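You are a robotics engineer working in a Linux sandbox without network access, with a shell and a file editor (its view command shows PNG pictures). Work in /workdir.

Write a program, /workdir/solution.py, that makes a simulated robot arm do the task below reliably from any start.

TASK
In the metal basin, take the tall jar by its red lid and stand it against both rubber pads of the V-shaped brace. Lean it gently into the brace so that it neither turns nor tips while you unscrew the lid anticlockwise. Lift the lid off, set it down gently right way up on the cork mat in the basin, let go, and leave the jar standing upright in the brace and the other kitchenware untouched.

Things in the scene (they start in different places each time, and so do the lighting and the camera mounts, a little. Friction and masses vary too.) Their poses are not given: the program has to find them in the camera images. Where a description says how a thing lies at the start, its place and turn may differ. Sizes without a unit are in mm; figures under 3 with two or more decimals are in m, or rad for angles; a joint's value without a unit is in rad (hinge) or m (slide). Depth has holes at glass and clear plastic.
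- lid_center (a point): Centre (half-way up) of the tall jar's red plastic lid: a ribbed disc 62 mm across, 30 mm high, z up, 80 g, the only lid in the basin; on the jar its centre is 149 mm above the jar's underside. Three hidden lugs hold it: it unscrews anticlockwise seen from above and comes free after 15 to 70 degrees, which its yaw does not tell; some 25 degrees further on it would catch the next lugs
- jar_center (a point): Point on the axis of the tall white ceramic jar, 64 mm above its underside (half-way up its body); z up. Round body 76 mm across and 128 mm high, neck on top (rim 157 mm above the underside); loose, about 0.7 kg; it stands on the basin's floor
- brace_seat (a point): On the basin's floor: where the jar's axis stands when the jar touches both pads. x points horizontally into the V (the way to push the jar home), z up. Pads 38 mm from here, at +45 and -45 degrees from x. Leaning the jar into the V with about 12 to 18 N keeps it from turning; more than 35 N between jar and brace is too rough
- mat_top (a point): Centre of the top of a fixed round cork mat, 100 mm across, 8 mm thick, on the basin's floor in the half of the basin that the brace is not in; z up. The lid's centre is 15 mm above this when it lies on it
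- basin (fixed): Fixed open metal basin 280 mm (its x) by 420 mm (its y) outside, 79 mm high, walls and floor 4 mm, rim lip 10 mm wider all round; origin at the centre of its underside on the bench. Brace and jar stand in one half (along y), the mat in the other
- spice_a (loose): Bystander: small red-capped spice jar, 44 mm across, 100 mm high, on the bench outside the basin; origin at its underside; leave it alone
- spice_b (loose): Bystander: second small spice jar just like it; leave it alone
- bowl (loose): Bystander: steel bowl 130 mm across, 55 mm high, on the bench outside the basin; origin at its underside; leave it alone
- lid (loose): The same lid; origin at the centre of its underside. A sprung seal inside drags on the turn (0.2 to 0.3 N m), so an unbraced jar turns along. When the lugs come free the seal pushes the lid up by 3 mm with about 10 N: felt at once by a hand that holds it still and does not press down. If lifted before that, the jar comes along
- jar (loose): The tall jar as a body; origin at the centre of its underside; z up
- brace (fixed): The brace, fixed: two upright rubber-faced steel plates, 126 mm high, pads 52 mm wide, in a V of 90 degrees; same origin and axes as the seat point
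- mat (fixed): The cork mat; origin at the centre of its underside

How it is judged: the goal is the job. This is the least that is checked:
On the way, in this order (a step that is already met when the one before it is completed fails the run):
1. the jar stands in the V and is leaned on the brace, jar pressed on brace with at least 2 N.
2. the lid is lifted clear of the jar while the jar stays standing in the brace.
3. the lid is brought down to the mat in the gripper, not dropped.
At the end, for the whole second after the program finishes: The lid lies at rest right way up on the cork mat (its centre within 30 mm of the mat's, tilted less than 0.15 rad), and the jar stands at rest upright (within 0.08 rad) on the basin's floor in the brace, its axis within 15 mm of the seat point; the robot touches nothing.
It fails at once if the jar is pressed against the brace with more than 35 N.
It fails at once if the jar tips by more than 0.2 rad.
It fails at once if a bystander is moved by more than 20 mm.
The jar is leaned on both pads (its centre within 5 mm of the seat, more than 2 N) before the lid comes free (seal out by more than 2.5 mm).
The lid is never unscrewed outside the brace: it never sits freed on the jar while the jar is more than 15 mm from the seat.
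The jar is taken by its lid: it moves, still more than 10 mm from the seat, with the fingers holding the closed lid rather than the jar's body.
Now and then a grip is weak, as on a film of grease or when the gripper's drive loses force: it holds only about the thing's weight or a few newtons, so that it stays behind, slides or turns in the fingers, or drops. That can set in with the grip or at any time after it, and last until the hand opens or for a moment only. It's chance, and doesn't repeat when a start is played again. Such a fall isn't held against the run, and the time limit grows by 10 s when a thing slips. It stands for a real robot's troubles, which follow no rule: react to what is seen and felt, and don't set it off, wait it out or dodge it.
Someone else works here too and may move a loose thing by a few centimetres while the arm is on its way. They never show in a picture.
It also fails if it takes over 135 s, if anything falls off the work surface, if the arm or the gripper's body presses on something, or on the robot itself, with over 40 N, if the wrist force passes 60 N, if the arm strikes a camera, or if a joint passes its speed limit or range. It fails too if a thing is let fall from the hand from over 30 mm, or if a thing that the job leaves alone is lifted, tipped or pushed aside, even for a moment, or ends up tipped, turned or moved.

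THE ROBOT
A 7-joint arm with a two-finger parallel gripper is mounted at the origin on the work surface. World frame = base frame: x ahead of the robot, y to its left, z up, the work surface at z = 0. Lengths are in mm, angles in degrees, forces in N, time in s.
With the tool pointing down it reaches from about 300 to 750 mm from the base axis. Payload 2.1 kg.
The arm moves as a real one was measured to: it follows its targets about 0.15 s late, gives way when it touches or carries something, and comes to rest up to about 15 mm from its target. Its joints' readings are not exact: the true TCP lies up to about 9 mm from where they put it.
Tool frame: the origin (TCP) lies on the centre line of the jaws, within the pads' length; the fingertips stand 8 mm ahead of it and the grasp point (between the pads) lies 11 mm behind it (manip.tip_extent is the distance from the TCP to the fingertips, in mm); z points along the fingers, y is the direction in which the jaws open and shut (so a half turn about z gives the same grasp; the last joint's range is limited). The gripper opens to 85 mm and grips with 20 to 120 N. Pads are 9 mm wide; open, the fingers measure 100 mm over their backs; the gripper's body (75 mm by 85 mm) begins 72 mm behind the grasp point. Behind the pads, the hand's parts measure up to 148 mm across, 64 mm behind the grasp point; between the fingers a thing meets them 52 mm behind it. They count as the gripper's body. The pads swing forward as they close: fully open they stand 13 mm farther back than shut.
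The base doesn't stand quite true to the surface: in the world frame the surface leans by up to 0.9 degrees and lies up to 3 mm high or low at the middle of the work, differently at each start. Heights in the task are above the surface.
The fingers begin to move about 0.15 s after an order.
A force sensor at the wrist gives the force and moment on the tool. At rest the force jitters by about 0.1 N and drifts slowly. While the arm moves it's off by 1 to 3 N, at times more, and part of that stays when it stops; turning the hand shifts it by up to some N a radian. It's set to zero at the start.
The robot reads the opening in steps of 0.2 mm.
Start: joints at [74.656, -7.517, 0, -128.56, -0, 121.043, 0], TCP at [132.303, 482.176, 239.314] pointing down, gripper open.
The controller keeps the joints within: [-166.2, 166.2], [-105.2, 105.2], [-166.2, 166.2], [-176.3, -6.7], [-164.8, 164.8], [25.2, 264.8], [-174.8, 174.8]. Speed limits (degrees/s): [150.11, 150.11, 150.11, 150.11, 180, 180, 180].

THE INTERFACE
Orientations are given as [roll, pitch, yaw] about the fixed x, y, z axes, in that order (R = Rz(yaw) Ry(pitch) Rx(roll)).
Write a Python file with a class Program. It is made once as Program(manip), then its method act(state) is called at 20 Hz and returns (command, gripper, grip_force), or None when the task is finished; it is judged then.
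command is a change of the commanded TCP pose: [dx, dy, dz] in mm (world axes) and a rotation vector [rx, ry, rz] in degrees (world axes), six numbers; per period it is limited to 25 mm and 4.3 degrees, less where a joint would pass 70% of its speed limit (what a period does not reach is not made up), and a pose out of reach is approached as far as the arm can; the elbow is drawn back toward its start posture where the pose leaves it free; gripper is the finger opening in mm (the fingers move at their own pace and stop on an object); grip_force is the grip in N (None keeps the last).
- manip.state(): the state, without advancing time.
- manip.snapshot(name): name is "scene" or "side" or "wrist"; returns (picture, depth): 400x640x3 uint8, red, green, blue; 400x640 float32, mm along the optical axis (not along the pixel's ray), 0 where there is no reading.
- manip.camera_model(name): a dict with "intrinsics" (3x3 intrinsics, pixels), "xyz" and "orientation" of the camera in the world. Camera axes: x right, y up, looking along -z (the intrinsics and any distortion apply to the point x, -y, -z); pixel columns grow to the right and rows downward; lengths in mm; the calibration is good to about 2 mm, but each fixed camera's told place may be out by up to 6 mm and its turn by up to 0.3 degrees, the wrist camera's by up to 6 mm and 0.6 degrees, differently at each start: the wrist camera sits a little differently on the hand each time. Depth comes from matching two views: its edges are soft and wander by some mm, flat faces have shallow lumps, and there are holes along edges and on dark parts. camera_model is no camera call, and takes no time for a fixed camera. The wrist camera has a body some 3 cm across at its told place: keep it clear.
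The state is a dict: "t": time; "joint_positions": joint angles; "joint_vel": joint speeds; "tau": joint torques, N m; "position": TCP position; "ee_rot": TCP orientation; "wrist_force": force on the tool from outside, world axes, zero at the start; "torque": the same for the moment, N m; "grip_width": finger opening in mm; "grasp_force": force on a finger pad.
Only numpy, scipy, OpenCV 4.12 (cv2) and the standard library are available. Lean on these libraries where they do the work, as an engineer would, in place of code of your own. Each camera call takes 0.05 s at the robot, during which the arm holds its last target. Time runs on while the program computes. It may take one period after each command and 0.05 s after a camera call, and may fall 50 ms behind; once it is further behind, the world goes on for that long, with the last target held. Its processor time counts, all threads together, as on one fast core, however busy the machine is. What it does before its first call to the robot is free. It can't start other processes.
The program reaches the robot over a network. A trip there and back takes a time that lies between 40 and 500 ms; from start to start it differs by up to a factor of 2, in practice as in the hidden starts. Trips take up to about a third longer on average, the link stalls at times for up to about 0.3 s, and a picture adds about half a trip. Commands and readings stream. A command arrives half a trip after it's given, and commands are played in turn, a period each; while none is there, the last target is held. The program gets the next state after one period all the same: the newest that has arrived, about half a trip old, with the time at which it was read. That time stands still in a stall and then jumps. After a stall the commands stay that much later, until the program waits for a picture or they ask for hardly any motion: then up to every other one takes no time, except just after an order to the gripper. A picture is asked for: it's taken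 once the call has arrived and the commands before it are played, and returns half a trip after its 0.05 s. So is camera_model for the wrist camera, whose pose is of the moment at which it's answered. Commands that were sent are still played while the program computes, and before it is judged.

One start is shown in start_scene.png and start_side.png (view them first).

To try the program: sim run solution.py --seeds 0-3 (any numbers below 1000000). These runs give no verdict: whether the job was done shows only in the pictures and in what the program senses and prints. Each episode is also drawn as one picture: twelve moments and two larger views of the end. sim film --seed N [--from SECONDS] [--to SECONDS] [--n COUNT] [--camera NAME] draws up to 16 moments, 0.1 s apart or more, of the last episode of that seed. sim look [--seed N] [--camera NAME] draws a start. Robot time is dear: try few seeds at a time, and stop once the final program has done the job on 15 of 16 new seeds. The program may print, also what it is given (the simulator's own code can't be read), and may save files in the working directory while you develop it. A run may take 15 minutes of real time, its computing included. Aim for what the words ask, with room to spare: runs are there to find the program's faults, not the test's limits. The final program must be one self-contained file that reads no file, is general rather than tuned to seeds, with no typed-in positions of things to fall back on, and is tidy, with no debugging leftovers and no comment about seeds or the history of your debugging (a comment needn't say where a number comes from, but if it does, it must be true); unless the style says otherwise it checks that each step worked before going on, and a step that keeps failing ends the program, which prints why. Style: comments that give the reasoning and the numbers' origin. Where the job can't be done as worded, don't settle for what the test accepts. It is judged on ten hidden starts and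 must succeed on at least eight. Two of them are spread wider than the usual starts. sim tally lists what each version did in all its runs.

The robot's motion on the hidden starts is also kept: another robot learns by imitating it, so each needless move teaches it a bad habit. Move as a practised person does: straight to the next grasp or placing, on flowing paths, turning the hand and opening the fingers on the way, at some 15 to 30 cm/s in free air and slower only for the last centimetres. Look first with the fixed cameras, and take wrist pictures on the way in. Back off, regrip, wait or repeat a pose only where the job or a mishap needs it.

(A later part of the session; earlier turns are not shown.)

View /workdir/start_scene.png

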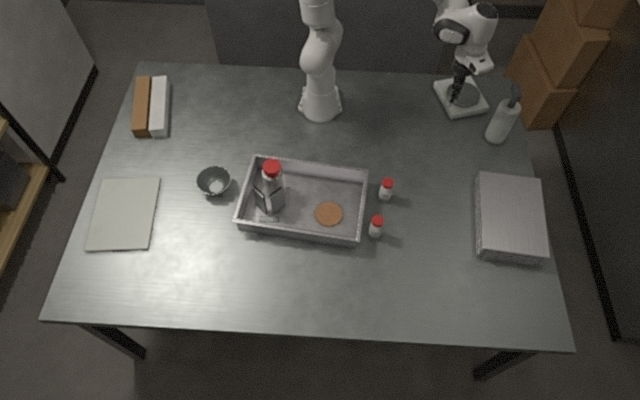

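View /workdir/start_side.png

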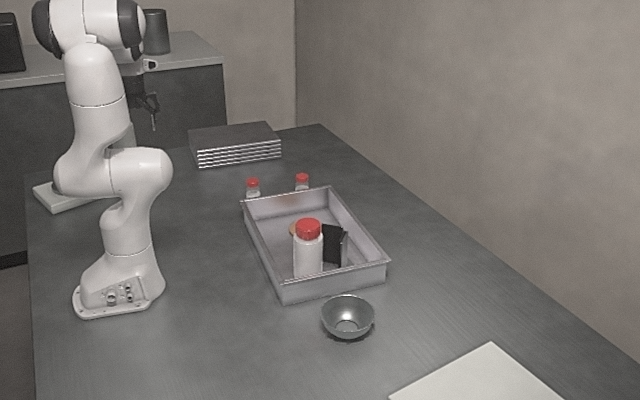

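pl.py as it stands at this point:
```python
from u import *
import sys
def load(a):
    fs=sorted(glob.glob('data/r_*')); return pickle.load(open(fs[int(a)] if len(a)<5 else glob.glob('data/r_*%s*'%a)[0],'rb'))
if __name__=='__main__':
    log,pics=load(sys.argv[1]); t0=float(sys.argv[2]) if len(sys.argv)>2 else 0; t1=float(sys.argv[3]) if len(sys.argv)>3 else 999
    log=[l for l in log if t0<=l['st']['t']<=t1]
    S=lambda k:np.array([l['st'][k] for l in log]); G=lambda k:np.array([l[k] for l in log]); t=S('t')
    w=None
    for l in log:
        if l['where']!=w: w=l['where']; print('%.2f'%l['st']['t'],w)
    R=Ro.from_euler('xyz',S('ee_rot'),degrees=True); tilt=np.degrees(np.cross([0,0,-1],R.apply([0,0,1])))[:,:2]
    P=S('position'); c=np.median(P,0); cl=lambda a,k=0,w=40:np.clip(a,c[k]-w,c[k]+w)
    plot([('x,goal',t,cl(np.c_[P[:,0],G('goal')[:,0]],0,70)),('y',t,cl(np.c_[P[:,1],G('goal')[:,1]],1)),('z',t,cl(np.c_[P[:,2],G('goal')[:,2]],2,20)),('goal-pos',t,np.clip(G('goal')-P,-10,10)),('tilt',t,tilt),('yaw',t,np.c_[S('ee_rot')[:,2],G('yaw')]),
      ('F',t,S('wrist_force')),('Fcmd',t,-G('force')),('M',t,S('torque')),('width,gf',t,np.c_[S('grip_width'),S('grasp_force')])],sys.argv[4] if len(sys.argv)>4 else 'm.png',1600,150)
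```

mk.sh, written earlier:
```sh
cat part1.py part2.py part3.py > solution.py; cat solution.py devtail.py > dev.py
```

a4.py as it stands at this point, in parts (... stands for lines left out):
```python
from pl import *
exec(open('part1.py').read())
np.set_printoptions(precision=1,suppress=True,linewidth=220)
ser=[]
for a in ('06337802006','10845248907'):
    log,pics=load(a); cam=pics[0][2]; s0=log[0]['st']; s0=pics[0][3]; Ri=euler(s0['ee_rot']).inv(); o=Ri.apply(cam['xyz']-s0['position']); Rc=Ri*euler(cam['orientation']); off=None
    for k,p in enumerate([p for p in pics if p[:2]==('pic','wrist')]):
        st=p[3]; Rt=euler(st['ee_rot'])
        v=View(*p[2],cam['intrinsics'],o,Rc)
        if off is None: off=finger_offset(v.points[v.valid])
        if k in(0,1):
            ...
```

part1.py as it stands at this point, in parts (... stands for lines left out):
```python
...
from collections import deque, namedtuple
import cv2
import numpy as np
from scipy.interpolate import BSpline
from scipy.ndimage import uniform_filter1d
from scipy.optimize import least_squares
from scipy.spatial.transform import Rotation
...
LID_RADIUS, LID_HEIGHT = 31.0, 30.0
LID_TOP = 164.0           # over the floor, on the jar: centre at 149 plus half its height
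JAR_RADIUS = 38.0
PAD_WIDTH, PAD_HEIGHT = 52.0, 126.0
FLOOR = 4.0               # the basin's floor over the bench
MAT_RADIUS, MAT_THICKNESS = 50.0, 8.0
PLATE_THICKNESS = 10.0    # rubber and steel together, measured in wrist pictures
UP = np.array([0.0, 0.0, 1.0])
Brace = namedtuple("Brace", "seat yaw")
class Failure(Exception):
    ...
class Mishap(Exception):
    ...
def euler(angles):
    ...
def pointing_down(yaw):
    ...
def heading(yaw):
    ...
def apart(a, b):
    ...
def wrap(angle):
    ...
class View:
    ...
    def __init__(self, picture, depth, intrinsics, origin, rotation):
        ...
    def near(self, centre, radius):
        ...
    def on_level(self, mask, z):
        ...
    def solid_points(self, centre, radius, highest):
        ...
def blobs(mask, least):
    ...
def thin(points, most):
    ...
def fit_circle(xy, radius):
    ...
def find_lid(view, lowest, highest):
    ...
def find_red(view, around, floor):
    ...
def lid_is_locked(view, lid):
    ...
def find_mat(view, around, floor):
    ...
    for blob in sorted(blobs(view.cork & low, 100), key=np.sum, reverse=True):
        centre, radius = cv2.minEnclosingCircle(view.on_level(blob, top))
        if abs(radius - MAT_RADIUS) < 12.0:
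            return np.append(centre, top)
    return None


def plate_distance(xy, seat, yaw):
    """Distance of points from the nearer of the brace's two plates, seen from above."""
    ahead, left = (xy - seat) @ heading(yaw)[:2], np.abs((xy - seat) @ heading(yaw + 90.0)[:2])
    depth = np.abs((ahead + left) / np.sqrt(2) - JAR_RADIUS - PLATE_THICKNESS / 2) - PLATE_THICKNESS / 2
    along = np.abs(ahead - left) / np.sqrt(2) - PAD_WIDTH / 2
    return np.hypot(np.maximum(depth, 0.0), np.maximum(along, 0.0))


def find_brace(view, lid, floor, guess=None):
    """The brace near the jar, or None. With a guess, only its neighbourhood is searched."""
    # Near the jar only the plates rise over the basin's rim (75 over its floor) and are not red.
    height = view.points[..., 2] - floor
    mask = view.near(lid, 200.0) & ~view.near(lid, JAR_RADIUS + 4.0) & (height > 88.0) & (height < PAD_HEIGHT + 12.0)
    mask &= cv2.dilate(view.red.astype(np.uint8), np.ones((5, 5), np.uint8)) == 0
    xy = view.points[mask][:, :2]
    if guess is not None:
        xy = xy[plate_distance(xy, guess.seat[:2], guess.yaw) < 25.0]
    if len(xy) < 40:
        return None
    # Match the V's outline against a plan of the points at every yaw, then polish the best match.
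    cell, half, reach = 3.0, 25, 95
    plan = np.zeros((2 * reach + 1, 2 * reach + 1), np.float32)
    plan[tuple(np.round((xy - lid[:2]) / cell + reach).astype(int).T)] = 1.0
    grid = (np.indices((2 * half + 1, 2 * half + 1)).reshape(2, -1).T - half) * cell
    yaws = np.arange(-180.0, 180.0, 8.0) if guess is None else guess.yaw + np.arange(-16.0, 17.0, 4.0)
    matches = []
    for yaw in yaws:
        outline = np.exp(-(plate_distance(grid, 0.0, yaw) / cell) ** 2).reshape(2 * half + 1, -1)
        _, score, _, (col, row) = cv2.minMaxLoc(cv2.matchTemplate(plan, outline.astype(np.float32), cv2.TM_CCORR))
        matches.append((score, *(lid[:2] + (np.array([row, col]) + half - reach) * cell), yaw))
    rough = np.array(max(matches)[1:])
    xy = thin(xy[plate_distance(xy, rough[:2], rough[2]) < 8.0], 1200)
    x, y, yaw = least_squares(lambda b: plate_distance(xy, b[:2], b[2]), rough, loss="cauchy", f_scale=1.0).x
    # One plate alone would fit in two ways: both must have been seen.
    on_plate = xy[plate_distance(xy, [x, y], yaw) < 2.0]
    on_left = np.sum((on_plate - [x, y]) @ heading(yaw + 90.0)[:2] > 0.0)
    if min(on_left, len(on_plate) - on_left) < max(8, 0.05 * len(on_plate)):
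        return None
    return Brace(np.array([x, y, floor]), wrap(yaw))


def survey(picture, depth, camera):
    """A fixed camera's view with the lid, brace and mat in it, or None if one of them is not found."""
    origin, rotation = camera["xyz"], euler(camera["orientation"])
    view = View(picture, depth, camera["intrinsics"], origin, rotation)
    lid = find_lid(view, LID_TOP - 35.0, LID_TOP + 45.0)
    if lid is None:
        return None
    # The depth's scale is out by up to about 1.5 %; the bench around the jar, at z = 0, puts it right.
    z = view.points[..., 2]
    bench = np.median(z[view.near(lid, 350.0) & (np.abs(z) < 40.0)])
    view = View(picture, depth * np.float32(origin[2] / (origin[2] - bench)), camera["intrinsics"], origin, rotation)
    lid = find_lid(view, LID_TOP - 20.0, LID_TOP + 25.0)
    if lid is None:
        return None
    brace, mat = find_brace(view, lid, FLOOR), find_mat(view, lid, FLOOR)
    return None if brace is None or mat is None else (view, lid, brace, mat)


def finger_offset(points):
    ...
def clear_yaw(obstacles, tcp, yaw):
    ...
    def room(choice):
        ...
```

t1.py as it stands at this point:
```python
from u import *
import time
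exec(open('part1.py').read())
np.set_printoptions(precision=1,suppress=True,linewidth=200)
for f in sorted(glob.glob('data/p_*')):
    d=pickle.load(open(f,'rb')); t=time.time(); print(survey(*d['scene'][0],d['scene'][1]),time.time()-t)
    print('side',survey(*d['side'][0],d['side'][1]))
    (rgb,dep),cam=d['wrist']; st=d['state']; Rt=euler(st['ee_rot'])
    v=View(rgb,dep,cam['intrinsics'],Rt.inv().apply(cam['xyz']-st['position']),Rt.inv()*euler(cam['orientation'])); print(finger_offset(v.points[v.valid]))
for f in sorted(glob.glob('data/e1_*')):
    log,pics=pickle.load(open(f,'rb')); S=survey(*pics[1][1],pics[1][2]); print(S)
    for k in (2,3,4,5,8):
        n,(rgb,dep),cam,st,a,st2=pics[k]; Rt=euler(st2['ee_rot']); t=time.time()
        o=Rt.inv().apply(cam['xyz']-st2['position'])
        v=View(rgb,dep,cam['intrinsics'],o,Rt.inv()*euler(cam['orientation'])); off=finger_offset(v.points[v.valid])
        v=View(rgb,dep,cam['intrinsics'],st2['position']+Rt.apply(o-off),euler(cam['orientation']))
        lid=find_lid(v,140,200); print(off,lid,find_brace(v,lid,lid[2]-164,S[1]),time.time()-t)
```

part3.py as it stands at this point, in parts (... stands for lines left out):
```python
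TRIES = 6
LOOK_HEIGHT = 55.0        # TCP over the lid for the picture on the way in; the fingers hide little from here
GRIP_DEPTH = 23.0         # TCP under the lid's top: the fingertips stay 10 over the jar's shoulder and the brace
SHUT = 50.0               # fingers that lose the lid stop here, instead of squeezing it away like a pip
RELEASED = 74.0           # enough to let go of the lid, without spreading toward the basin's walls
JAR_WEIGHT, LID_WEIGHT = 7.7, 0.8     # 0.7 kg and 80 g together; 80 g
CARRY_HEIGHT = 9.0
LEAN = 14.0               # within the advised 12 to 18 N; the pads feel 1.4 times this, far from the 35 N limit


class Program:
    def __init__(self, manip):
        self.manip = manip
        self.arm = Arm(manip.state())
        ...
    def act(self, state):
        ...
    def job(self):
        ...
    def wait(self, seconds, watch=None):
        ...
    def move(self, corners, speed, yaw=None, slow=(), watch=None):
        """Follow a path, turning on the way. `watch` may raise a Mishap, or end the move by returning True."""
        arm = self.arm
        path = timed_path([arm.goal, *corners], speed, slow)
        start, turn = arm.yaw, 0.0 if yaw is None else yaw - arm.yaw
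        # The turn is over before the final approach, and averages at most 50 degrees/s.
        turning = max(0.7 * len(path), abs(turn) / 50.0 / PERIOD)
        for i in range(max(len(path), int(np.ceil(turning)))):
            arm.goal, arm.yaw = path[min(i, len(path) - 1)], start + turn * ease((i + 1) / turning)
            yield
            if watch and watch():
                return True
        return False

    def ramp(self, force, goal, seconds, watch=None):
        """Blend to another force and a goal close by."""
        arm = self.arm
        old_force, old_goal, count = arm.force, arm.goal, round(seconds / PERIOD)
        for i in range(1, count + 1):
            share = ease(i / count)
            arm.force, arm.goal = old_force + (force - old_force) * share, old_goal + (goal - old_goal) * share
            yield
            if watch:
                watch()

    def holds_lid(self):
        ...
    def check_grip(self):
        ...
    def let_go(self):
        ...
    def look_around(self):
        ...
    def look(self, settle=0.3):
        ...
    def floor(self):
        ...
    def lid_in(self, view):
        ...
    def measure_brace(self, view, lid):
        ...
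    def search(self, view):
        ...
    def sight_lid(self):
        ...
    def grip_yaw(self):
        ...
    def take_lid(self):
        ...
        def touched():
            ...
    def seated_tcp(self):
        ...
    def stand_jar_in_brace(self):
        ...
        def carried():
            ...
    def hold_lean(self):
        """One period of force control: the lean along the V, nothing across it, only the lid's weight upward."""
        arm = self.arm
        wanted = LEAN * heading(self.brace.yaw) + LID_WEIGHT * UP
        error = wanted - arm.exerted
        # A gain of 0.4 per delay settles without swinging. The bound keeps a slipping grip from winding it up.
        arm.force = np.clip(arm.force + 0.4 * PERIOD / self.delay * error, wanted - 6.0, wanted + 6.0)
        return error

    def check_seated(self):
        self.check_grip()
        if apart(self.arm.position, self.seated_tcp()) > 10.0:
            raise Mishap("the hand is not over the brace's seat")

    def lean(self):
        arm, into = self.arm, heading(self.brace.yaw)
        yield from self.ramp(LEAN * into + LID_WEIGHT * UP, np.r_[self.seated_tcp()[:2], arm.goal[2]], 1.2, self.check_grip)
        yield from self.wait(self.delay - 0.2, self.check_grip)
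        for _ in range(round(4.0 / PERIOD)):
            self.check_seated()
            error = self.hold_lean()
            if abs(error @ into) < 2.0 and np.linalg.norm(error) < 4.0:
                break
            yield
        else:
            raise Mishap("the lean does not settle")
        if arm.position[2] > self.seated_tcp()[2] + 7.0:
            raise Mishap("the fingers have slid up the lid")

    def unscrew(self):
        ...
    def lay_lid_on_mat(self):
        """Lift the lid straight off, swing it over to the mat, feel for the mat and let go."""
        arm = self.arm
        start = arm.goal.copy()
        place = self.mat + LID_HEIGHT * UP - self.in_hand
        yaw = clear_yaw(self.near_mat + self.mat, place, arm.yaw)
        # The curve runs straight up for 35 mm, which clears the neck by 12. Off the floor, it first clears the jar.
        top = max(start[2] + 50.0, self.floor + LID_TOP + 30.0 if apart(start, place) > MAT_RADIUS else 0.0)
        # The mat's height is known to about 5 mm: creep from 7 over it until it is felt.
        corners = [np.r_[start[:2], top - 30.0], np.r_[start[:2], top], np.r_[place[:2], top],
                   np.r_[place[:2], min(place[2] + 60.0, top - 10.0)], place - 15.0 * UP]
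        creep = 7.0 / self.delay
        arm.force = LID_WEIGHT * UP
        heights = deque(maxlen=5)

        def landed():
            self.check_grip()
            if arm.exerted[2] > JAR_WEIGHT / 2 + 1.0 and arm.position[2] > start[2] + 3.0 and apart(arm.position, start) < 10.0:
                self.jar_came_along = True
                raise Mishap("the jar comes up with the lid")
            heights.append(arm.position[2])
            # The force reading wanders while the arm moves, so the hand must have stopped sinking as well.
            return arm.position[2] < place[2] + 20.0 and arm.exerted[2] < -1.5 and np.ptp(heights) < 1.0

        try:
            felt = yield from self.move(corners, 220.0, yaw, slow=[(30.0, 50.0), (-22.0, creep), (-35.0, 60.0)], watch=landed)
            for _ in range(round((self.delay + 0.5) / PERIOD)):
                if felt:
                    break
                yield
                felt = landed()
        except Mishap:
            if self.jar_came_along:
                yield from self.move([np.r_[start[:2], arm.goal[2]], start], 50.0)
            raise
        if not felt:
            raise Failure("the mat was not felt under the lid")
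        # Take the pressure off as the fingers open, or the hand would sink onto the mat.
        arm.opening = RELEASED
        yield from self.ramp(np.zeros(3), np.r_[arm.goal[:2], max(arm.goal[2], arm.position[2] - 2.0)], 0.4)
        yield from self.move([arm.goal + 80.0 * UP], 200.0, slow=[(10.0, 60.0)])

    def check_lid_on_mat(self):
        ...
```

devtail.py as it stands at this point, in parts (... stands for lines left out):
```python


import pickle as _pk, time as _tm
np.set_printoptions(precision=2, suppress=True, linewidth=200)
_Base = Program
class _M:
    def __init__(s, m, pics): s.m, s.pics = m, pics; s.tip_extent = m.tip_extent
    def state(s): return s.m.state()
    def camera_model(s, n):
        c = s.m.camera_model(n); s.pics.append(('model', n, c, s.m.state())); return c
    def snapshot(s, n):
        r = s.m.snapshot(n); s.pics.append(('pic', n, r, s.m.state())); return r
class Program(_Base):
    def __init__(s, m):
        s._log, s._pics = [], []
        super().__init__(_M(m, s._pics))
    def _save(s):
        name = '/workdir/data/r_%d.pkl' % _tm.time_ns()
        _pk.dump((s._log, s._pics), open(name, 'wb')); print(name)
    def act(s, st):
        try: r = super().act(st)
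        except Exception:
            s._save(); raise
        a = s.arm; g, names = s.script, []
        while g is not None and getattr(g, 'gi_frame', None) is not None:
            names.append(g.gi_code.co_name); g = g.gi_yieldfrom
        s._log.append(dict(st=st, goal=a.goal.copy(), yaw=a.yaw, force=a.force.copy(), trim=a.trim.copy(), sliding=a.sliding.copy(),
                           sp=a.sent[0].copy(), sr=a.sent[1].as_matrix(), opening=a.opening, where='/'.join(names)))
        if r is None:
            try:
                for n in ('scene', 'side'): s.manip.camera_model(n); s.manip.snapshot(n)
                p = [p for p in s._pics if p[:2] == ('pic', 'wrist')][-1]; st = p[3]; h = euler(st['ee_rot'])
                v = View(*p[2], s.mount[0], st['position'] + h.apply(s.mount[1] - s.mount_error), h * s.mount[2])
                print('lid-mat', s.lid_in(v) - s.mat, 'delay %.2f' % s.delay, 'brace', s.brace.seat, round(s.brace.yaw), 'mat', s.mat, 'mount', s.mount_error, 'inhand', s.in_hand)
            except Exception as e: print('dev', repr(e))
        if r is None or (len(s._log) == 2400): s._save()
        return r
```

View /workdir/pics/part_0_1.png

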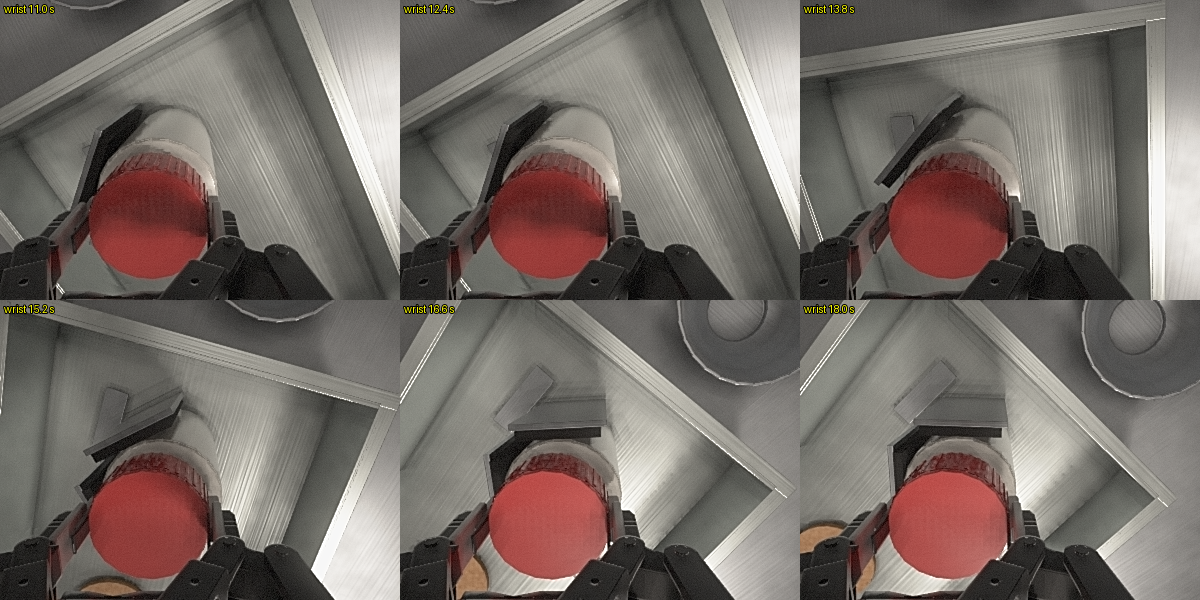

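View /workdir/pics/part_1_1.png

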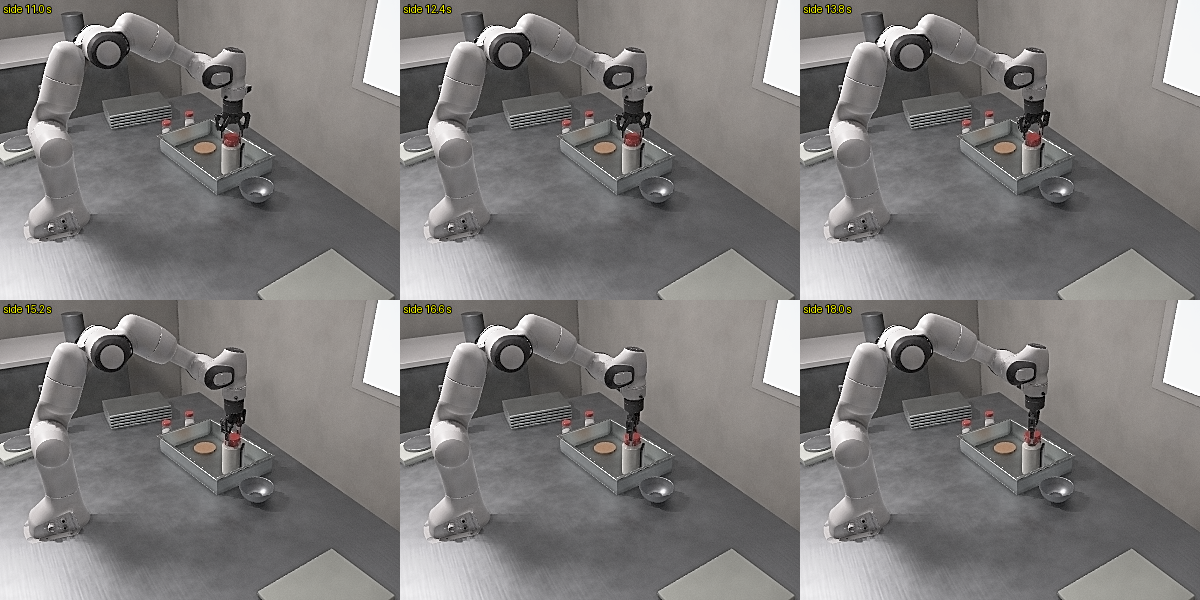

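```bash
cd /workdir; cat > a5.py <<'E'
from pl import *
exec(open('part1.py').read())
np.set_printoptions(precision=1,suppress=True,linewidth=220)
def views(a):
    log,pics=load(a); cam=pics[0][2]; s0=pics[0][3]; Ri=euler(s0['ee_rot']).inv(); o=Ri.apply(cam['xyz']-s0['position']); Rc=Ri*euler(cam['orientation']); off=None; out=[]
    sc=[p for p in pics if p[1]=='scene']; S=survey([p for p in sc if p[0]=='pic'][0][2][0],[p for p in sc if p[0]=='pic'][0][2][1],[p for p in sc if p[0]=='model'][0][2])
    for p in [p for p in pics if p[:2]==('pic','wrist')]:
        st=p[3]; Rt=euler(st['ee_rot'])
        if off is None: v=View(*p[2],cam['intrinsics'],o,Rc); off=finger_offset(v.points[v.valid])
        out.append(View(*p[2],cam['intrinsics'],st['position']+Rt.apply(o-off),Rt*Rc))
    return log,S,out
def sc(a,b,c,r,s=5):
    im=np.full((int((r[3]-r[2])*s),int((r[1]-r[0])*s),3),255,np.uint8)
    col=cv2.applyColorMap((np.clip(c,0,1)*255).astype(np.uint8)[:,None],cv2.COLORMAP_TURBO)[:,0]
    for x,y,k in zip(a,b,col): cv2.circle(im,(int((x-r[0])*s),int((y-r[2])*s)),0,[int(v) for v in k],-1)
    for g in (38,48): cv2.line(im,(int((g-r[0])*s),0),(int((g-r[0])*s),9999),(0,0,0)); cv2.line(im,(0,int((g-r[2])*s)),(9999,int((g-r[2])*s)),(0,0,0))
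    return im
if __name__=='__main__':
  rows=[]
  for a in ('06337802006','10845248907','54932446816','57533652701'):
    log,S,V=views(a); r=[]; print(S[1:])
    for v in V[:2]:
        lid=find_lid(v,20,250); b=find_brace(v,lid,lid[2]-164,S[2]); print(lid,b)
        P=v.points[v.near(b.seat,75)]; P=P[(P[:,2]-b.seat[2]>60)&(P[:,2]-b.seat[2]<138)]; P=P[np.argsort(P[:,2])]-b.seat
        r.append(sc(P@heading(b.yaw+45),P@heading(b.yaw-45),(P[:,2]-90)/45,(-35,60,-35,60)))
    rows.append(np.vstack(r))
    print('lean',[l['st']['position'] for l in log if 'unscrew' in l['where']][:1])
  cv2.imwrite('m.png',np.hstack(rows))
E
python3 a5.py
```

View /workdir/m.png

```text
(array([612.2,   6.9, 163.7]), Brace(seat=array([672.5, -10. ,   4. ]), yaw=np.float64(-15.17576916774334)), array([ 665.4, -229.5,   12. ]))
[613.6   1.1 173.2] Brace(seat=array([672.6, -18.9,   9.2]), yaw=np.float64(-14.789074408444122))
[612.4   2.2 168.4] Brace(seat=array([669.1, -17.9,   4.4]), yaw=np.float64(-14.997255332402347))
lean []
(array([570.5, -64.6, 161.8]), Brace(seat=array([616.9, -95.8,   4. ]), yaw=np.float64(-24.88023446030678)), array([690. , 117.6,  12. ]))
[567.3 -77.3 167.6] Brace(seat=array([ 618.1, -112.3,    3.6]), yaw=np.float64(-28.934906459443965))
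[566.1 -76.2 166.8] Brace(seat=array([ 615.8, -111.4,    2.8]), yaw=np.float64(-27.955270162580263))
lean []
(array([ 562. , -155.1,  165.4]), Brace(seat=array([ 602.3, -131.8,    4. ]), yaw=np.float64(5.064070666570217)), array([678.5,  81.1,  12. ]))
[ 568.1 -161.9  170.2] Brace(seat=array([ 616.1, -142.7,    6.2]), yaw=np.float64(-3.795050471921968e-05))
[ 568.4 -162.   170.1] Brace(seat=array([ 613.7, -144.1,    6.1]), yaw=np.float64(0.620149235068908))
lean [array([ 618.7, -140.5,  150.1])]
(array([594.9,  -9.1, 164.3]), Brace(seat=array([655.8, -16. ,   4. ]), yaw=np.float64(4.818164265551303)), array([654.5, 205.6,  12. ]))
[592.2 -19.6 167.5] Brace(seat=array([656.9, -29.1,   3.5]), yaw=np.float64(3.121906609577053))
[592.8 -17.9 167.7] Brace(seat=array([654.8, -27.8,   3.7]), yaw=np.float64(3.0356514513437673))
lean [array([659.5, -27.1, 147.3])]
```

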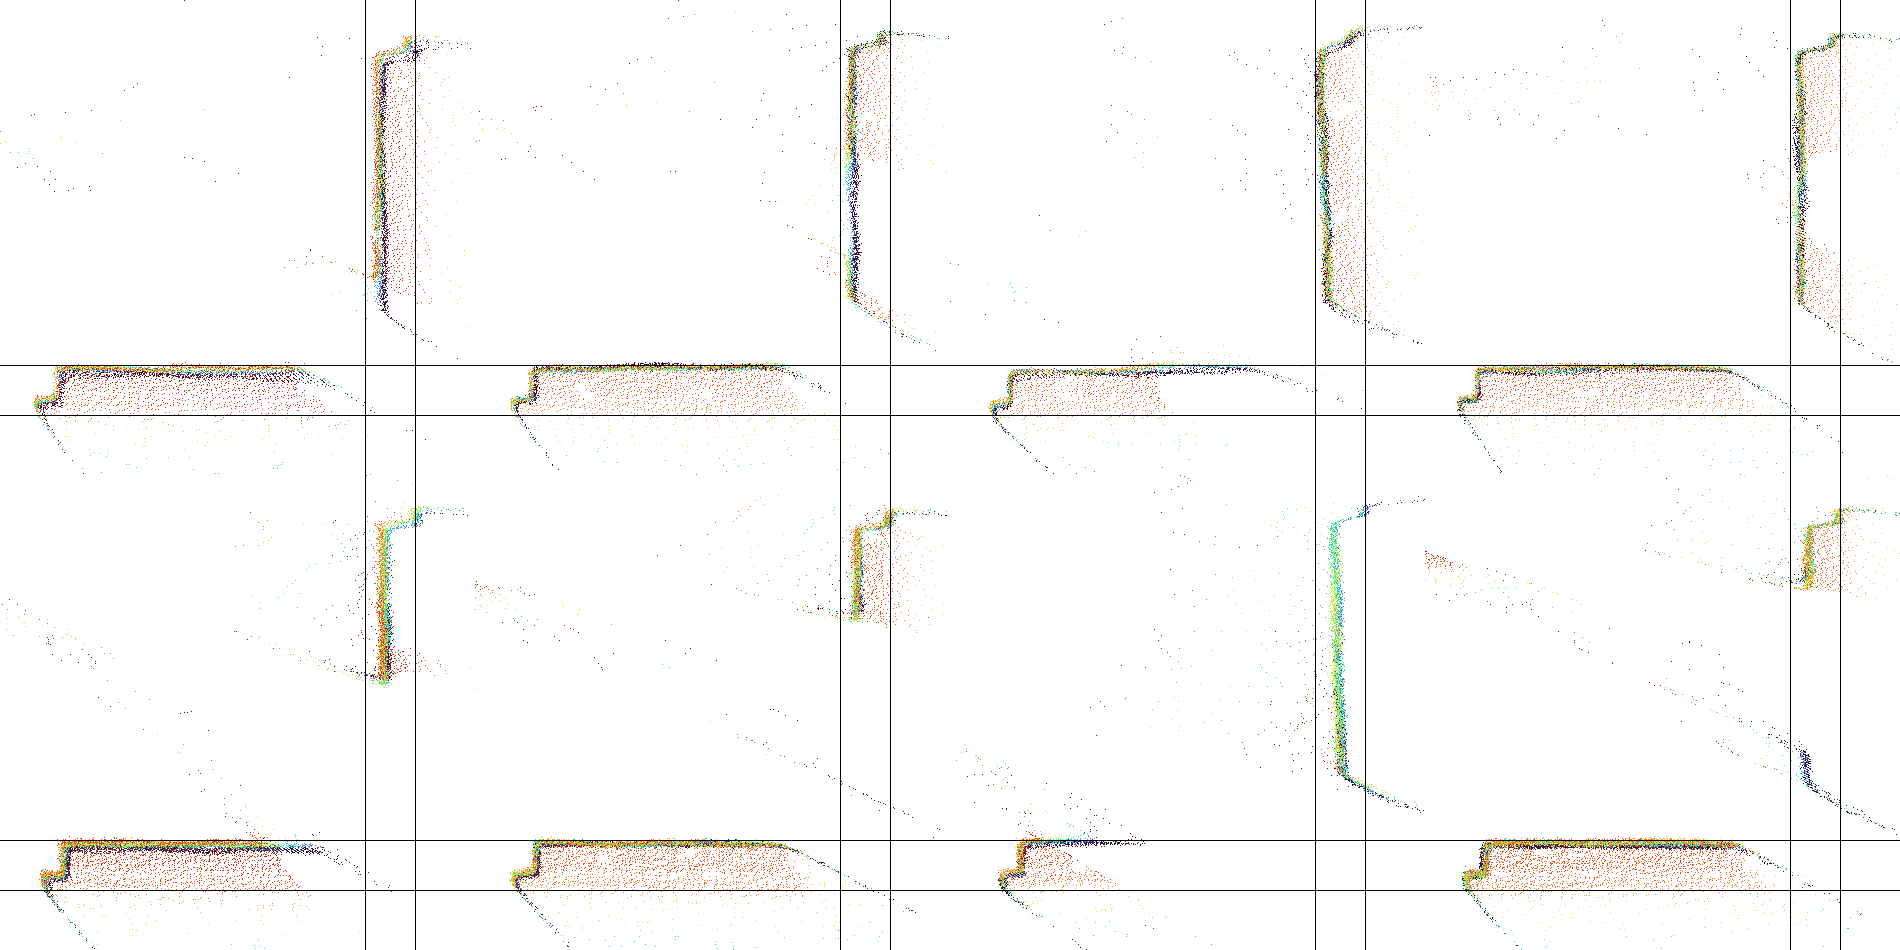

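```bash
cd /workdir; python3 - <<'E'
s=open('part1.py').read()
a=s.index("def plate_distance"); b=s.index("def find_brace")
s=s[:a]+'''def plate_coordinates(xy, seat, yaw):
    """For points seen from above: the side of the V they are on, and their place across and along that side's pad."""
    ahead, left = (xy - seat) @ heading(yaw)[:2], (xy - seat) @ heading(yaw + 90.0)[:2]
    return np.sign(left), (ahead + np.abs(left)) / np.sqrt(2) - JAR_RADIUS, (ahead - np.abs(left)) / np.sqrt(2)


def plate_distance(xy, seat, yaw):
    """Distance of points from the nearer of the brace's two plates, seen from above."""
    _, across, along = plate_coordinates(xy, seat, yaw)
    return np.hypot(np.maximum(np.abs(across - PLATE_THICKNESS / 2) - PLATE_THICKNESS / 2, 0.0),
                    np.maximum(np.abs(along) - PAD_WIDTH / 2, 0.0))


'''+s[b:]
a=s.index("    xy = view.points[mask][:, :2]"); b=s.index("def survey")
s=s[:a]+'''    points = view.points[mask]
    if guess is not None:
        points = points[plate_distance(points[:, :2], guess.seat[:2], guess.yaw) < 25.0]
    if len(points) < 40:
        return None

    # Match the V's outline against a plan of the points, yaw by yaw.
    cell, half, reach = 3.0, 25, 95
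    plan = np.zeros((2 * reach + 1, 2 * reach + 1), np.float32)
    plan[tuple(np.round((points[:, :2] - lid[:2]) / cell + reach).astype(int).T)] = 1.0
    grid = (np.indices((2 * half + 1, 2 * half + 1)).reshape(2, -1).T - half) * cell
    yaws = np.arange(-180.0, 180.0, 8.0) if guess is None else guess.yaw + np.arange(-16.0, 17.0, 4.0)
    matches = []
    for yaw in yaws:
        outline = np.exp(-(plate_distance(grid, 0.0, yaw) / cell) ** 2).reshape(2 * half + 1, -1)
        _, score, _, (col, row) = cv2.minMaxLoc(cv2.matchTemplate(plan, outline.astype(np.float32), cv2.TM_CCORR))
        matches.append((score, *(lid[:2] + (np.array([row, col]) + half - reach) * cell), yaw))
    rough = np.array(max(matches)[1:])

    # Polish the best match: all points lie within a plate, those below its top on the face toward the camera.
    points = thin(points[plate_distance(points[:, :2], rough[:2], rough[2]) < 8.0], 1200)
    xy = points[:, :2]
    side, _, along = plate_coordinates(xy, rough[:2], rough[2])
    upright = (points[:, 2] < floor + PAD_HEIGHT - 8.0) & (np.abs(along) < PAD_WIDTH / 2 - 5.0)
    behind = [(view.origin[:2] - rough[:2]) @ heading(rough[2] + turn)[:2] > JAR_RADIUS + PLATE_THICKNESS / 2
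              for turn in (45.0, -45.0)]
    face = PLATE_THICKNESS * np.where(side > 0, *behind)[upright]

    def misfit(pose):
        across = plate_coordinates(xy[upright], pose[:2], pose[2])[1]
        return np.r_[plate_distance(xy, pose[:2], pose[2]), across - face]

    x, y, yaw = least_squares(misfit, rough, loss="cauchy", f_scale=1.5).x
    # One plate alone would fit in two ways: both must have been seen.
    seen = side[plate_distance(xy, [x, y], yaw) < 2.0]
    if min(np.sum(seen > 0), np.sum(seen < 0)) < max(8, 0.05 * len(seen)):
        return None
    return Brace(np.array([x, y, floor]), wrap(yaw))


'''+s[b:]
open('part1.py','w').write(s)
E
python3 a5.py; sed -i 's/print(survey(\*d\[.scene.\]\[0\],d\[.scene.\]\[1\])/print(survey(*d["scene"][0],d["scene"][1])[1:]/; s/print(.side.,survey.*$/S=survey(*d["side"][0],d["side"][1]); print(S and S[1:])/; s/pics\[1\]\[2\]); print/pics[1][2])[1:]; print/' t1.py; python3 t1.py
```

View /workdir/m.png

```text
(array([612.2,   6.9, 163.7]), Brace(seat=array([671.5, -10. ,   4. ]), yaw=np.float64(-13.924412263983442)), array([ 665.4, -229.5,   12. ]))
[613.6   1.1 173.2] Brace(seat=array([675.2, -18.3,   9.2]), yaw=np.float64(-15.270931615676432))
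[612.4   2.2 168.4] Brace(seat=array([672.4, -17. ,   4.4]), yaw=np.float64(-15.952873645465274))
lean []
(array([570.5, -64.6, 161.8]), Brace(seat=array([614.7, -92.1,   4. ]), yaw=np.float64(-25.791910881024734)), array([690. , 117.6,  12. ]))
[567.3 -77.3 167.6] Brace(seat=array([ 620.2, -112.2,    3.6]), yaw=np.float64(-28.92169750939763))
[566.1 -76.2 166.8] Brace(seat=array([ 618.6, -111.2,    2.8]), yaw=np.float64(-28.75402119515931))
lean []
(array([ 562. , -155.1,  165.4]), Brace(seat=array([ 601.7, -132. ,    4. ]), yaw=np.float64(4.390426336279802)), array([678.5,  81.1,  12. ]))
[ 568.1 -161.9  170.2] Brace(seat=array([ 617.8, -142.2,    6.2]), yaw=np.float64(1.395493550383378))
[ 568.4 -162.   170.1] Brace(seat=array([ 617.1, -141.5,    6.1]), yaw=np.float64(0.6016255022559278))
lean [array([ 618.7, -140.5,  150.1])]
(array([594.9,  -9.1, 164.3]), Brace(seat=array([654.5, -16. ,   4. ]), yaw=np.float64(3.4341382424364326)), array([654.5, 205.6,  12. ]))
[592.2 -19.6 167.5] Brace(seat=array([658.5, -28.1,   3.5]), yaw=np.float64(2.8451991850049296))
[592.8 -17.9 167.7] Brace(seat=array([657. , -26.2,   3.7]), yaw=np.float64(1.9158859633145937))
lean [array([659.5, -27.1, 147.3])]
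(array([595.1,  -6.6, 163.2]), Brace(seat=array([654.5, -17.6,   4. ]), yaw=np.float64(4.289985779268079)), array([654.6, 206.1,  12. ])) 0.059656381607055664
(array([582.4, -24.4, 160.1]), Brace(seat=array([645.8, -26.6,   4. ]), yaw=np.float64(4.920316314990799)), array([635.7, 188.1,  12. ]))
[ 3.2  4.7 -2.5]
(array([ 562.2, -153.8,  164.7]), Brace(seat=array([ 600.8, -131.6,    4. ]), yaw=np.float64(3.30080381148386)), array([677.9,  81.6,  12. ])) 0.05146312713623047
None
[ 3.9 -1.3 -4. ]
(array([614.7,   6.2, 163.3]), Brace(seat=array([669.5,  -9.9,   4. ]), yaw=np.float64(-11.90049131237879)), array([ 665.3, -230.2,   12. ]))
[ 0.4  0.3 -4.7] [614.   -0.1 167.4] Brace(seat=array([675.7, -19. ,   3.4]), yaw=np.float64(-15.71117679021657)) 0.04258155822753906
[ 0.5  0.4 -4.5] [613.2   0.9 167.4] Brace(seat=array([674.5, -18.5,   3.4]), yaw=np.float64(-15.311561725691604)) 0.04781532287597656
[ 0.5  0.4 -4.2] [612.4   1.6 167.8] Brace(seat=array([673.7, -17.6,   3.8]), yaw=np.float64(-15.93489060066429)) 0.0648794174194336
[ 0.5  0.4 -4.4] [613.8   2.  167.4] Brace(seat=array([673.5, -16.9,   3.4]), yaw=np.float64(-15.678638910891578)) 0.0605616569519043
[ 0.5  0.4 -4.5] [613.    1.3 167.5] Brace(seat=array([674.5, -18.8,   3.5]), yaw=np.float64(-15.767711870202561)) 0.045668840408325195
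(array([571.5, -61.5, 162.1]), Brace(seat=array([616. , -95.1,   4. ]), yaw=np.float64(-25.679675327393454)), array([690. , 117.6,  12. ]))
[ 5.1 -0.2 -1.7] [566.7 -78.4 166.9] Brace(seat=array([ 620.3, -113.6,    2.9]), yaw=np.float64(-28.7435310136122)) 0.042533159255981445
[ 5.  -0.3 -1.1] [567.3 -77.2 167.2] Brace(seat=array([ 619.8, -112.4,    3.2]), yaw=np.float64(-28.707312334547282)) 0.04621481895446777
[ 5.1 -0.3 -1.4] [566.6 -77.  166.9] Brace(seat=array([ 619.5, -111.7,    2.9]), yaw=np.float64(-28.975991403939133)) 0.050136566162109375
[ 5.  -0.2 -0.9] [568.6 -77.6 167.5] Brace(seat=array([ 619.3, -112. ,    3.5]), yaw=np.float64(-28.680866656204188)) 0.05857253074645996
[ 5.1 -0.3 -1.5] [567.6 -76.1 166.9] Brace(seat=array([ 620.2, -112.2,    2.9]), yaw=np.float64(-28.653356194140912)) 0.04257774353027344
```

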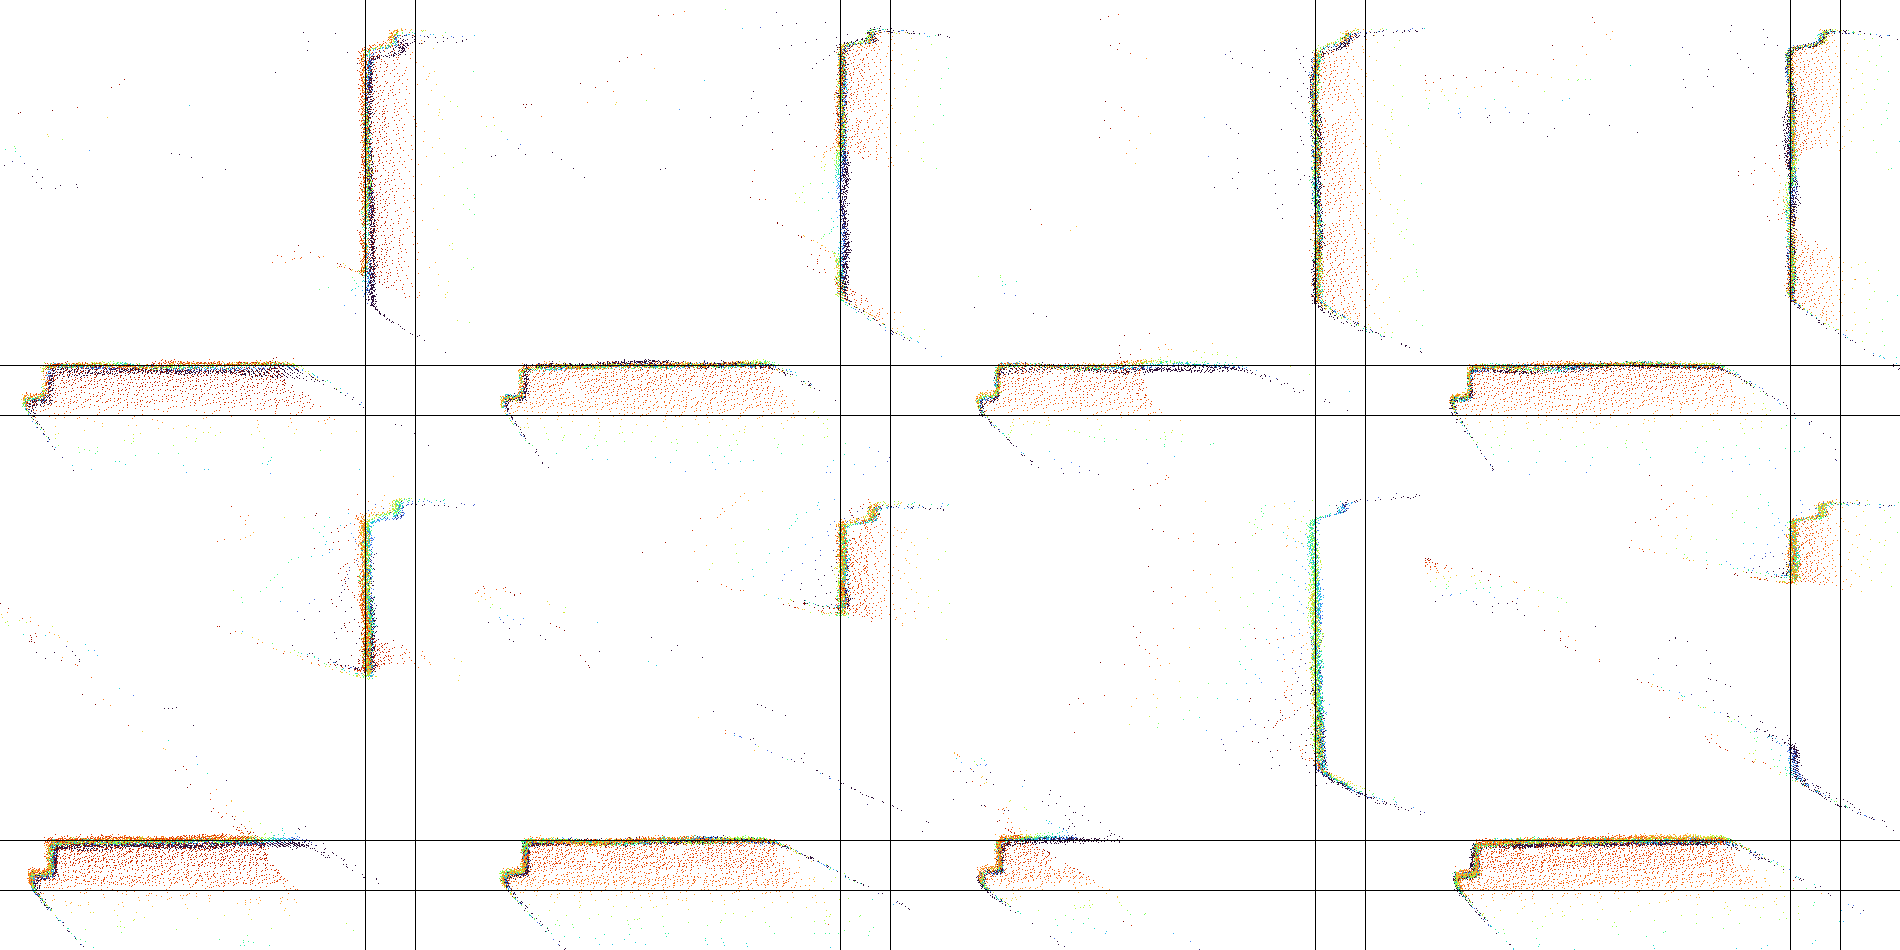

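```bash
cd /workdir; python3 - <<'E'
s=open('part3.py').read()
s=s.replace("LEAN = 14.0 ","LEAN = 13.5 ")
s=s.replace('''        # A gain of 0.4 per delay settles without swinging. The bound keeps a slipping grip from winding it up.
        arm.force = np.clip(arm.force + 0.4 * PERIOD / self.delay * error, wanted - 6.0, wanted + 6.0)
''','''        # A gain of 0.4 per delay settles without swinging.
        extra = np.clip(arm.force - wanted + 0.4 * PERIOD / self.delay * error, -5.0, 5.0)
        # What joint friction holds back now reaches the brace when the seal lifts the hand, so add little to the lean.
        arm.force = wanted + extra - max(extra @ into - 3.0, 0.0) * into
''').replace('''        arm = self.arm
        wanted = LEAN * heading(self.brace.yaw) + LID_WEIGHT * UP''','''        arm, into = self.arm, heading(self.brace.yaw)
        wanted = LEAN * into + LID_WEIGHT * UP''')
s=s.replace("creep = 7.0 / self.delay","creep = 6.0 / self.delay")
open('part3.py','w').write(s)
s=open('devtail.py').read()
a=s.index("        if r is None:\n"); b=s.index("        if r is None or")
s=s[:a]+s[b:]
s=s.replace("    def _save(s):",'''    def job(s):
        try: yield from super().job()
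        except Failure as f: print('Stopped:', f)
        t = s.arm.state['t']
        p = [p for p in s._pics if p[:2] == ('pic', 'wrist')][-1]; st = p[3]; h = euler(st['ee_rot'])
        v = View(*p[2], s.mount[0], st['position'] + h.apply(s.mount[1] - s.mount_error), h * s.mount[2]); lid = s.lid_in(v)
        u = heading(s.brace.yaw); L = [l for l in s._log if l['where'].endswith('unscrew')]
        if L:
            F = np.array([-l['st']['wrist_force'] @ u for l in s._log]); Fl = np.array([-l['st']['wrist_force'] @ u for l in L])
            d = np.array([l['st']['position'] - s.brace.seat for l in L])
            print('lean min/med/peak %.1f %.1f %.1f' % (Fl.min(), np.median(Fl), F.max()), 'turn %.0f' % (L[-1]['yaw'] - L[0]['yaw']), 'tcp-seat', (d @ u)[[0, -1]], (d @ heading(s.brace.yaw + 90))[[0, -1]])
        print('t %.1f' % t, 'lid-mat', None if lid is None else lid - s.mat, 'delay %.2f' % s.delay, 'brace', s.brace.seat, round(s.brace.yaw), 'mat', s.mat, 'inhand', s.in_hand)
        if JARCHECK:
            hi = s.floor + 240
            yield from s.move([np.r_[s.arm.goal[:2], hi], np.r_[s.arm.goal[:2], hi], np.r_[s.brace.seat[:2], hi]], 300.0)
            v = yield from s.look(0.4)
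            P = v.points[v.near(s.brace.seat, 45) & (np.abs(v.points[..., 2] - s.floor - 157) < 4)]
            if len(P) > 50:
                c, r = cv2.minEnclosingCircle(P[:, :2].copy()); c = fit_circle(P[:, :2], r - .7); b = find_brace(v, np.r_[c, s.floor + 164], s.floor, s.brace)
                e = np.r_[c, 0] - (b or s.brace).seat
                print('jar neck - seat: %.1f %.1f' % (e @ u, e @ heading(s.brace.yaw + 90)), 'r %.0f' % r, b is not None)
            else: print('JAR NOT SEEN')
    def _save(s):''').replace("_Base = Program","_Base = Program\nJARCHECK = True")
open('devtail.py','w').write(s)
E
sh mk.sh; sim run dev.py --seeds 4-9 | grep -v drawn
```

```text
seed 4: ran (27.59 s, 0.28 s of it while the program computed)
  peaks (forces smoothed over 0.04 s; joint_speed as a share of its limit): {'wrist_N': 17.61, 'joint_speed': 0.2}
  printed:
    lean min/med/peak 12.2 12.8 16.6 turn 44 tcp-seat [4.64 4.83] [0.06 1.66]
    t 22.3 lid-mat [-0.1  -4.86 30.4 ] delay 0.56 brace [663.36  35.13   7.85] -22 mat [ 613.31 -172.94   15.85] inhand [-0.53 -0.26 22.37]
    jar neck - seat: -2.0 1.4 r 21 True
    /workdir/data/r_1799214527700648298.pkl
seed 5: ran (29.79 s, 0.32 s of it while the program computed)
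  peaks (forces smoothed over 0.04 s; joint_speed as a share of its limit): {'wrist_N': 16.91, 'joint_speed': 0.19}
  printed:
    lean min/med/peak 10.0 13.5 15.7 turn 76 tcp-seat [5.33 5.62] [0.43 2.14]
    t 24.6 lid-mat [ 0.32  0.73 26.99] delay 0.54 brace [597.08  70.74   3.97] -25 mat [ 546.35 -129.85   11.97] inhand [-0.9  -0.86 22.4 ]
    jar neck - seat: -0.6 -0.2 r 21 True
    /workdir/data/r_1799214530209102279.pkl
seed 6: ran (29.48 s, 0.31 s of it while the program computed)
  peaks (forces smoothed over 0.04 s; joint_speed as a share of its limit): {'wrist_N': 17.68, 'joint_speed': 0.26}
  printed:
    lean min/med/peak 10.2 11.6 17.0 turn 56 tcp-seat [4.42 5.6 ] [1.8  2.37]
    t 24.3 lid-mat [-6.16 -7.23 28.88] delay 0.52 brace [ 665.99 -164.51    6.61] -10 mat [722.1   63.06  14.61] inhand [ 0.29  0.19 20.96]
    jar neck - seat: -0.6 0.4 r 21 True
    /workdir/data/r_1799214529556852548.pkl
seed 7: ran (27.87 s, 0.33 s of it while the program computed)
  peaks (forces smoothed over 0.04 s; joint_speed as a share of its limit): {'wrist_N': 18.78, 'joint_speed': 0.19}
  printed:
    lean min/med/peak 12.3 14.5 17.6 turn 34 tcp-seat [1.95 2.3 ] [-0.52  0.49]
    t 22.6 lid-mat [ 1.78  3.82 27.65] delay 0.60 brace [542.6  218.76   7.38] 9 mat [506.66  -7.63  15.38] inhand [-0.11 -1.27 21.78]
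    jar neck - seat: -1.5 0.3 r 21 True
    /workdir/data/r_1799214525883165157.pkl
seed 8: ran (26.69 s, 0.32 s of it while the program computed)
  peaks (forces smoothed over 0.04 s; joint_speed as a share of its limit): {'wrist_N': 17.69, 'joint_speed': 0.19}
  printed:
    lean min/med/peak 12.3 14.7 16.3 turn 47 tcp-seat [3.16 3.4 ] [0.99 1.29]
    t 21.6 lid-mat [-0.04  6.69 30.17] delay 0.49 brace [559.42  80.92   4.59] -3 mat [ 514.34 -138.16   12.59] inhand [-0.46 -0.97 21.78]
    jar neck - seat: -0.8 0.6 r 21 True
    /workdir/data/r_1799214559977067545.pkl
seed 9: ran (27.18 s, 0.33 s of it while the program computed)
  peaks (forces smoothed over 0.04 s; joint_speed as a share of its limit): {'wrist_N': 18.59, 'joint_speed': 0.29}
  printed:
    lean min/med/peak 12.0 12.9 18.0 turn 42 tcp-seat [4.29 5.55] [2.87 2.11]
    t 22.0 lid-mat [-1.62 -2.9  26.24] delay 0.46 brace [ 647.52 -231.5     5.48] 23 mat [691.99   3.55  13.48] inhand [ 1.23  1.68 21.15]
    jar neck - seat: 0.6 0.5 r 20 True
    /workdir/data/r_1799214561012355003.pkl
6 run
```

```bash
cd /workdir; python3 - <<'E'
s=open('part3.py').read()
s=s.replace('''        if apart(self.arm.position, self.seated_tcp()) > 10.0:''','''        # Under the lean, rubber and fingers give by about 4 mm.
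        if apart(self.arm.position, self.seated_tcp() + 4.0 * heading(self.brace.yaw)) > 9.0:''')
open('part3.py','w').write(s)
s=open('devtail.py').read()
s=s.replace("JARCHECK = True","JARCHECK = True\nFAULT = None")
s=s.replace("        if r is None or","""        w = '/'.join(names)
        if FAULT and r is not None and not getattr(s, '_done', False):
            where, after, width, ticks = FAULT
            if where in w or getattr(s, '_n', 0) > 0: s._n = getattr(s, '_n', 0) + 1
            if getattr(s, '_n', 0) > after:
                if a.opening > 60 or s._n > after + ticks: s._done = True
                else: r = (r[0], width, r[2])
        if r is None or""")
s=s.replace("    def _save(s):","""    def look_around(s):
        return super().look_around() + SCENE_OFF
    def sight_lid(s):
        lid, yaw = yield from super().sight_lid()
        if not getattr(s, '_once', False): lid = lid + SIGHT_OFF[0] * heading(yaw) + SIGHT_OFF[1] * heading(yaw + 90); s._once = True
        return lid, yaw
    def _save(s):""").replace("FAULT = None","FAULT = None\nSCENE_OFF = np.zeros(3)\nSIGHT_OFF = (0, 0)")
open('devtail.py','w').write(s)
E
sh mk.sh
cat > inj.sh <<'E'
# usage: inj.sh name seed 'python statements'
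(cat dev.py; echo; echo "$3") > dev_$1.py; echo "== $1"; sim run dev_$1.py --seeds $2
E
sh inj.sh carry 10 "FAULT=('stand_jar_in_brace/move',8,62.5,200); SCENE_OFF=np.array([-30.,35,0])"
sh inj.sh turn 11 "FAULT=('unscrew',20,62.0,200); SIGHT_OFF=(0,22)"
sh inj.sh lift 12 "FAULT=('lay_lid_on_mat',0,63.5,16); SIGHT_OFF=(14,0)"
sh inj.sh drop 13 "FAULT=('lay_lid_on_mat',30,68.0,6)"
```

```text
== carry
seed 10: ran (37.33 s, 0.63 s of it while the program computed)
  peaks (forces smoothed over 0.04 s; joint_speed as a share of its limit): {'wrist_N': 18.69, 'joint_speed': 0.24}
  printed:
    At 10.3 s: the jar has slipped down in the fingers
    At 14.9 s: the jar has slipped down in the fingers
    lean min/med/peak 14.0 15.9 18.5 turn 32 tcp-seat [1.38 1.74] [0.39 1.37]
    t 32.0 lid-mat [-2.52 -3.33 29.71] delay 0.57 brace [ 604.53 -213.36    4.68] 5 mat [664.89 -22.51  12.68] inhand [ 0.17 -0.47 22.67]
    jar neck - seat: -1.2 0.4 r 21 True
    /workdir/data/r_1799214627095867764.pkl
seed 10 drawn, picture: /workdir/pics/film_15_10.png
1 run
== turn
seed 11: ran (62.61 s, 0.76 s of it while the program computed)
  peaks (forces smoothed over 0.04 s; joint_speed as a share of its limit): {'wrist_N': 24.78, 'joint_speed': 0.39}
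  printed:
    At 7.8 s: the fingers closed beside the lid
    At 12.7 s: the fingers closed beside the lid
    At 17.6 s: the jar has slipped down in the fingers
    At 36.1 s: the lid is not lying on the middle of the mat
    lean min/med/peak 9.8 12.0 16.6 turn 46 tcp-seat [3.99 4.17] [ 0.45 -3.41]
    t 57.1 lid-mat [-5.08 -0.12 31.12] delay 0.63 brace [687.92  91.32   1.68] -27 mat [ 648.83 -134.54    9.68] inhand [ 1.86  2.09 22.12]
    jar neck - seat: -1.5 1.0 r 21 True
    /workdir/data/r_1799214705204230548.pkl
seed 11 drawn, picture: /workdir/pics/film_16_11.png
1 run
== lift
seed 12: ran (37.16 s, 0.71 s of it while the program computed)
  peaks (forces smoothed over 0.04 s; joint_speed as a share of its limit): {'wrist_N': 17.63, 'joint_speed': 0.36}
  printed:
    At 7.0 s: the lid sits badly between the pads
    At 21.4 s: the fingers have lost the lid
    lean min/med/peak 13.3 13.9 17.3 turn 67 tcp-seat [1.58 2.48] [0.49 0.71]
    t 32.0 lid-mat [ 4.79 -3.3  29.68] delay 0.43 brace [ 489.94 -126.52    4.81] -25 mat [528.28  72.05  12.81] inhand [ 0.12 -0.1  21.84]
    jar neck - seat: -2.5 2.0 r 21 True
    /workdir/data/r_1799214752741564165.pkl
seed 12 drawn, picture: /workdir/pics/film_17_12.png
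1 run
== drop
seed 13: ran (27.87 s, 0.19 s of it while the program computed)
  peaks (forces smoothed over 0.04 s; joint_speed as a share of its limit): {'wrist_N': 18.1, 'joint_speed': 0.24}
  printed:
    At 16.2 s: the fingers have lost the lid
    Stopped: the wrist camera does not show the lid right way up
    lean min/med/peak 11.4 12.9 16.9 turn 50 tcp-seat [3.72 4.78] [-2.37  0.43]
    t 24.2 lid-mat None delay 0.43 brace [634.02 179.31   5.89] -29 mat [612.5  -35.69  13.89] inhand [-0.07 -0.08 21.55]
    jar neck - seat: -2.8 0.9 r 21 True
    /workdir/data/r_1799214787547515260.pkl
seed 13 drawn, picture: /workdir/pics/film_18_13.png
1 run
```

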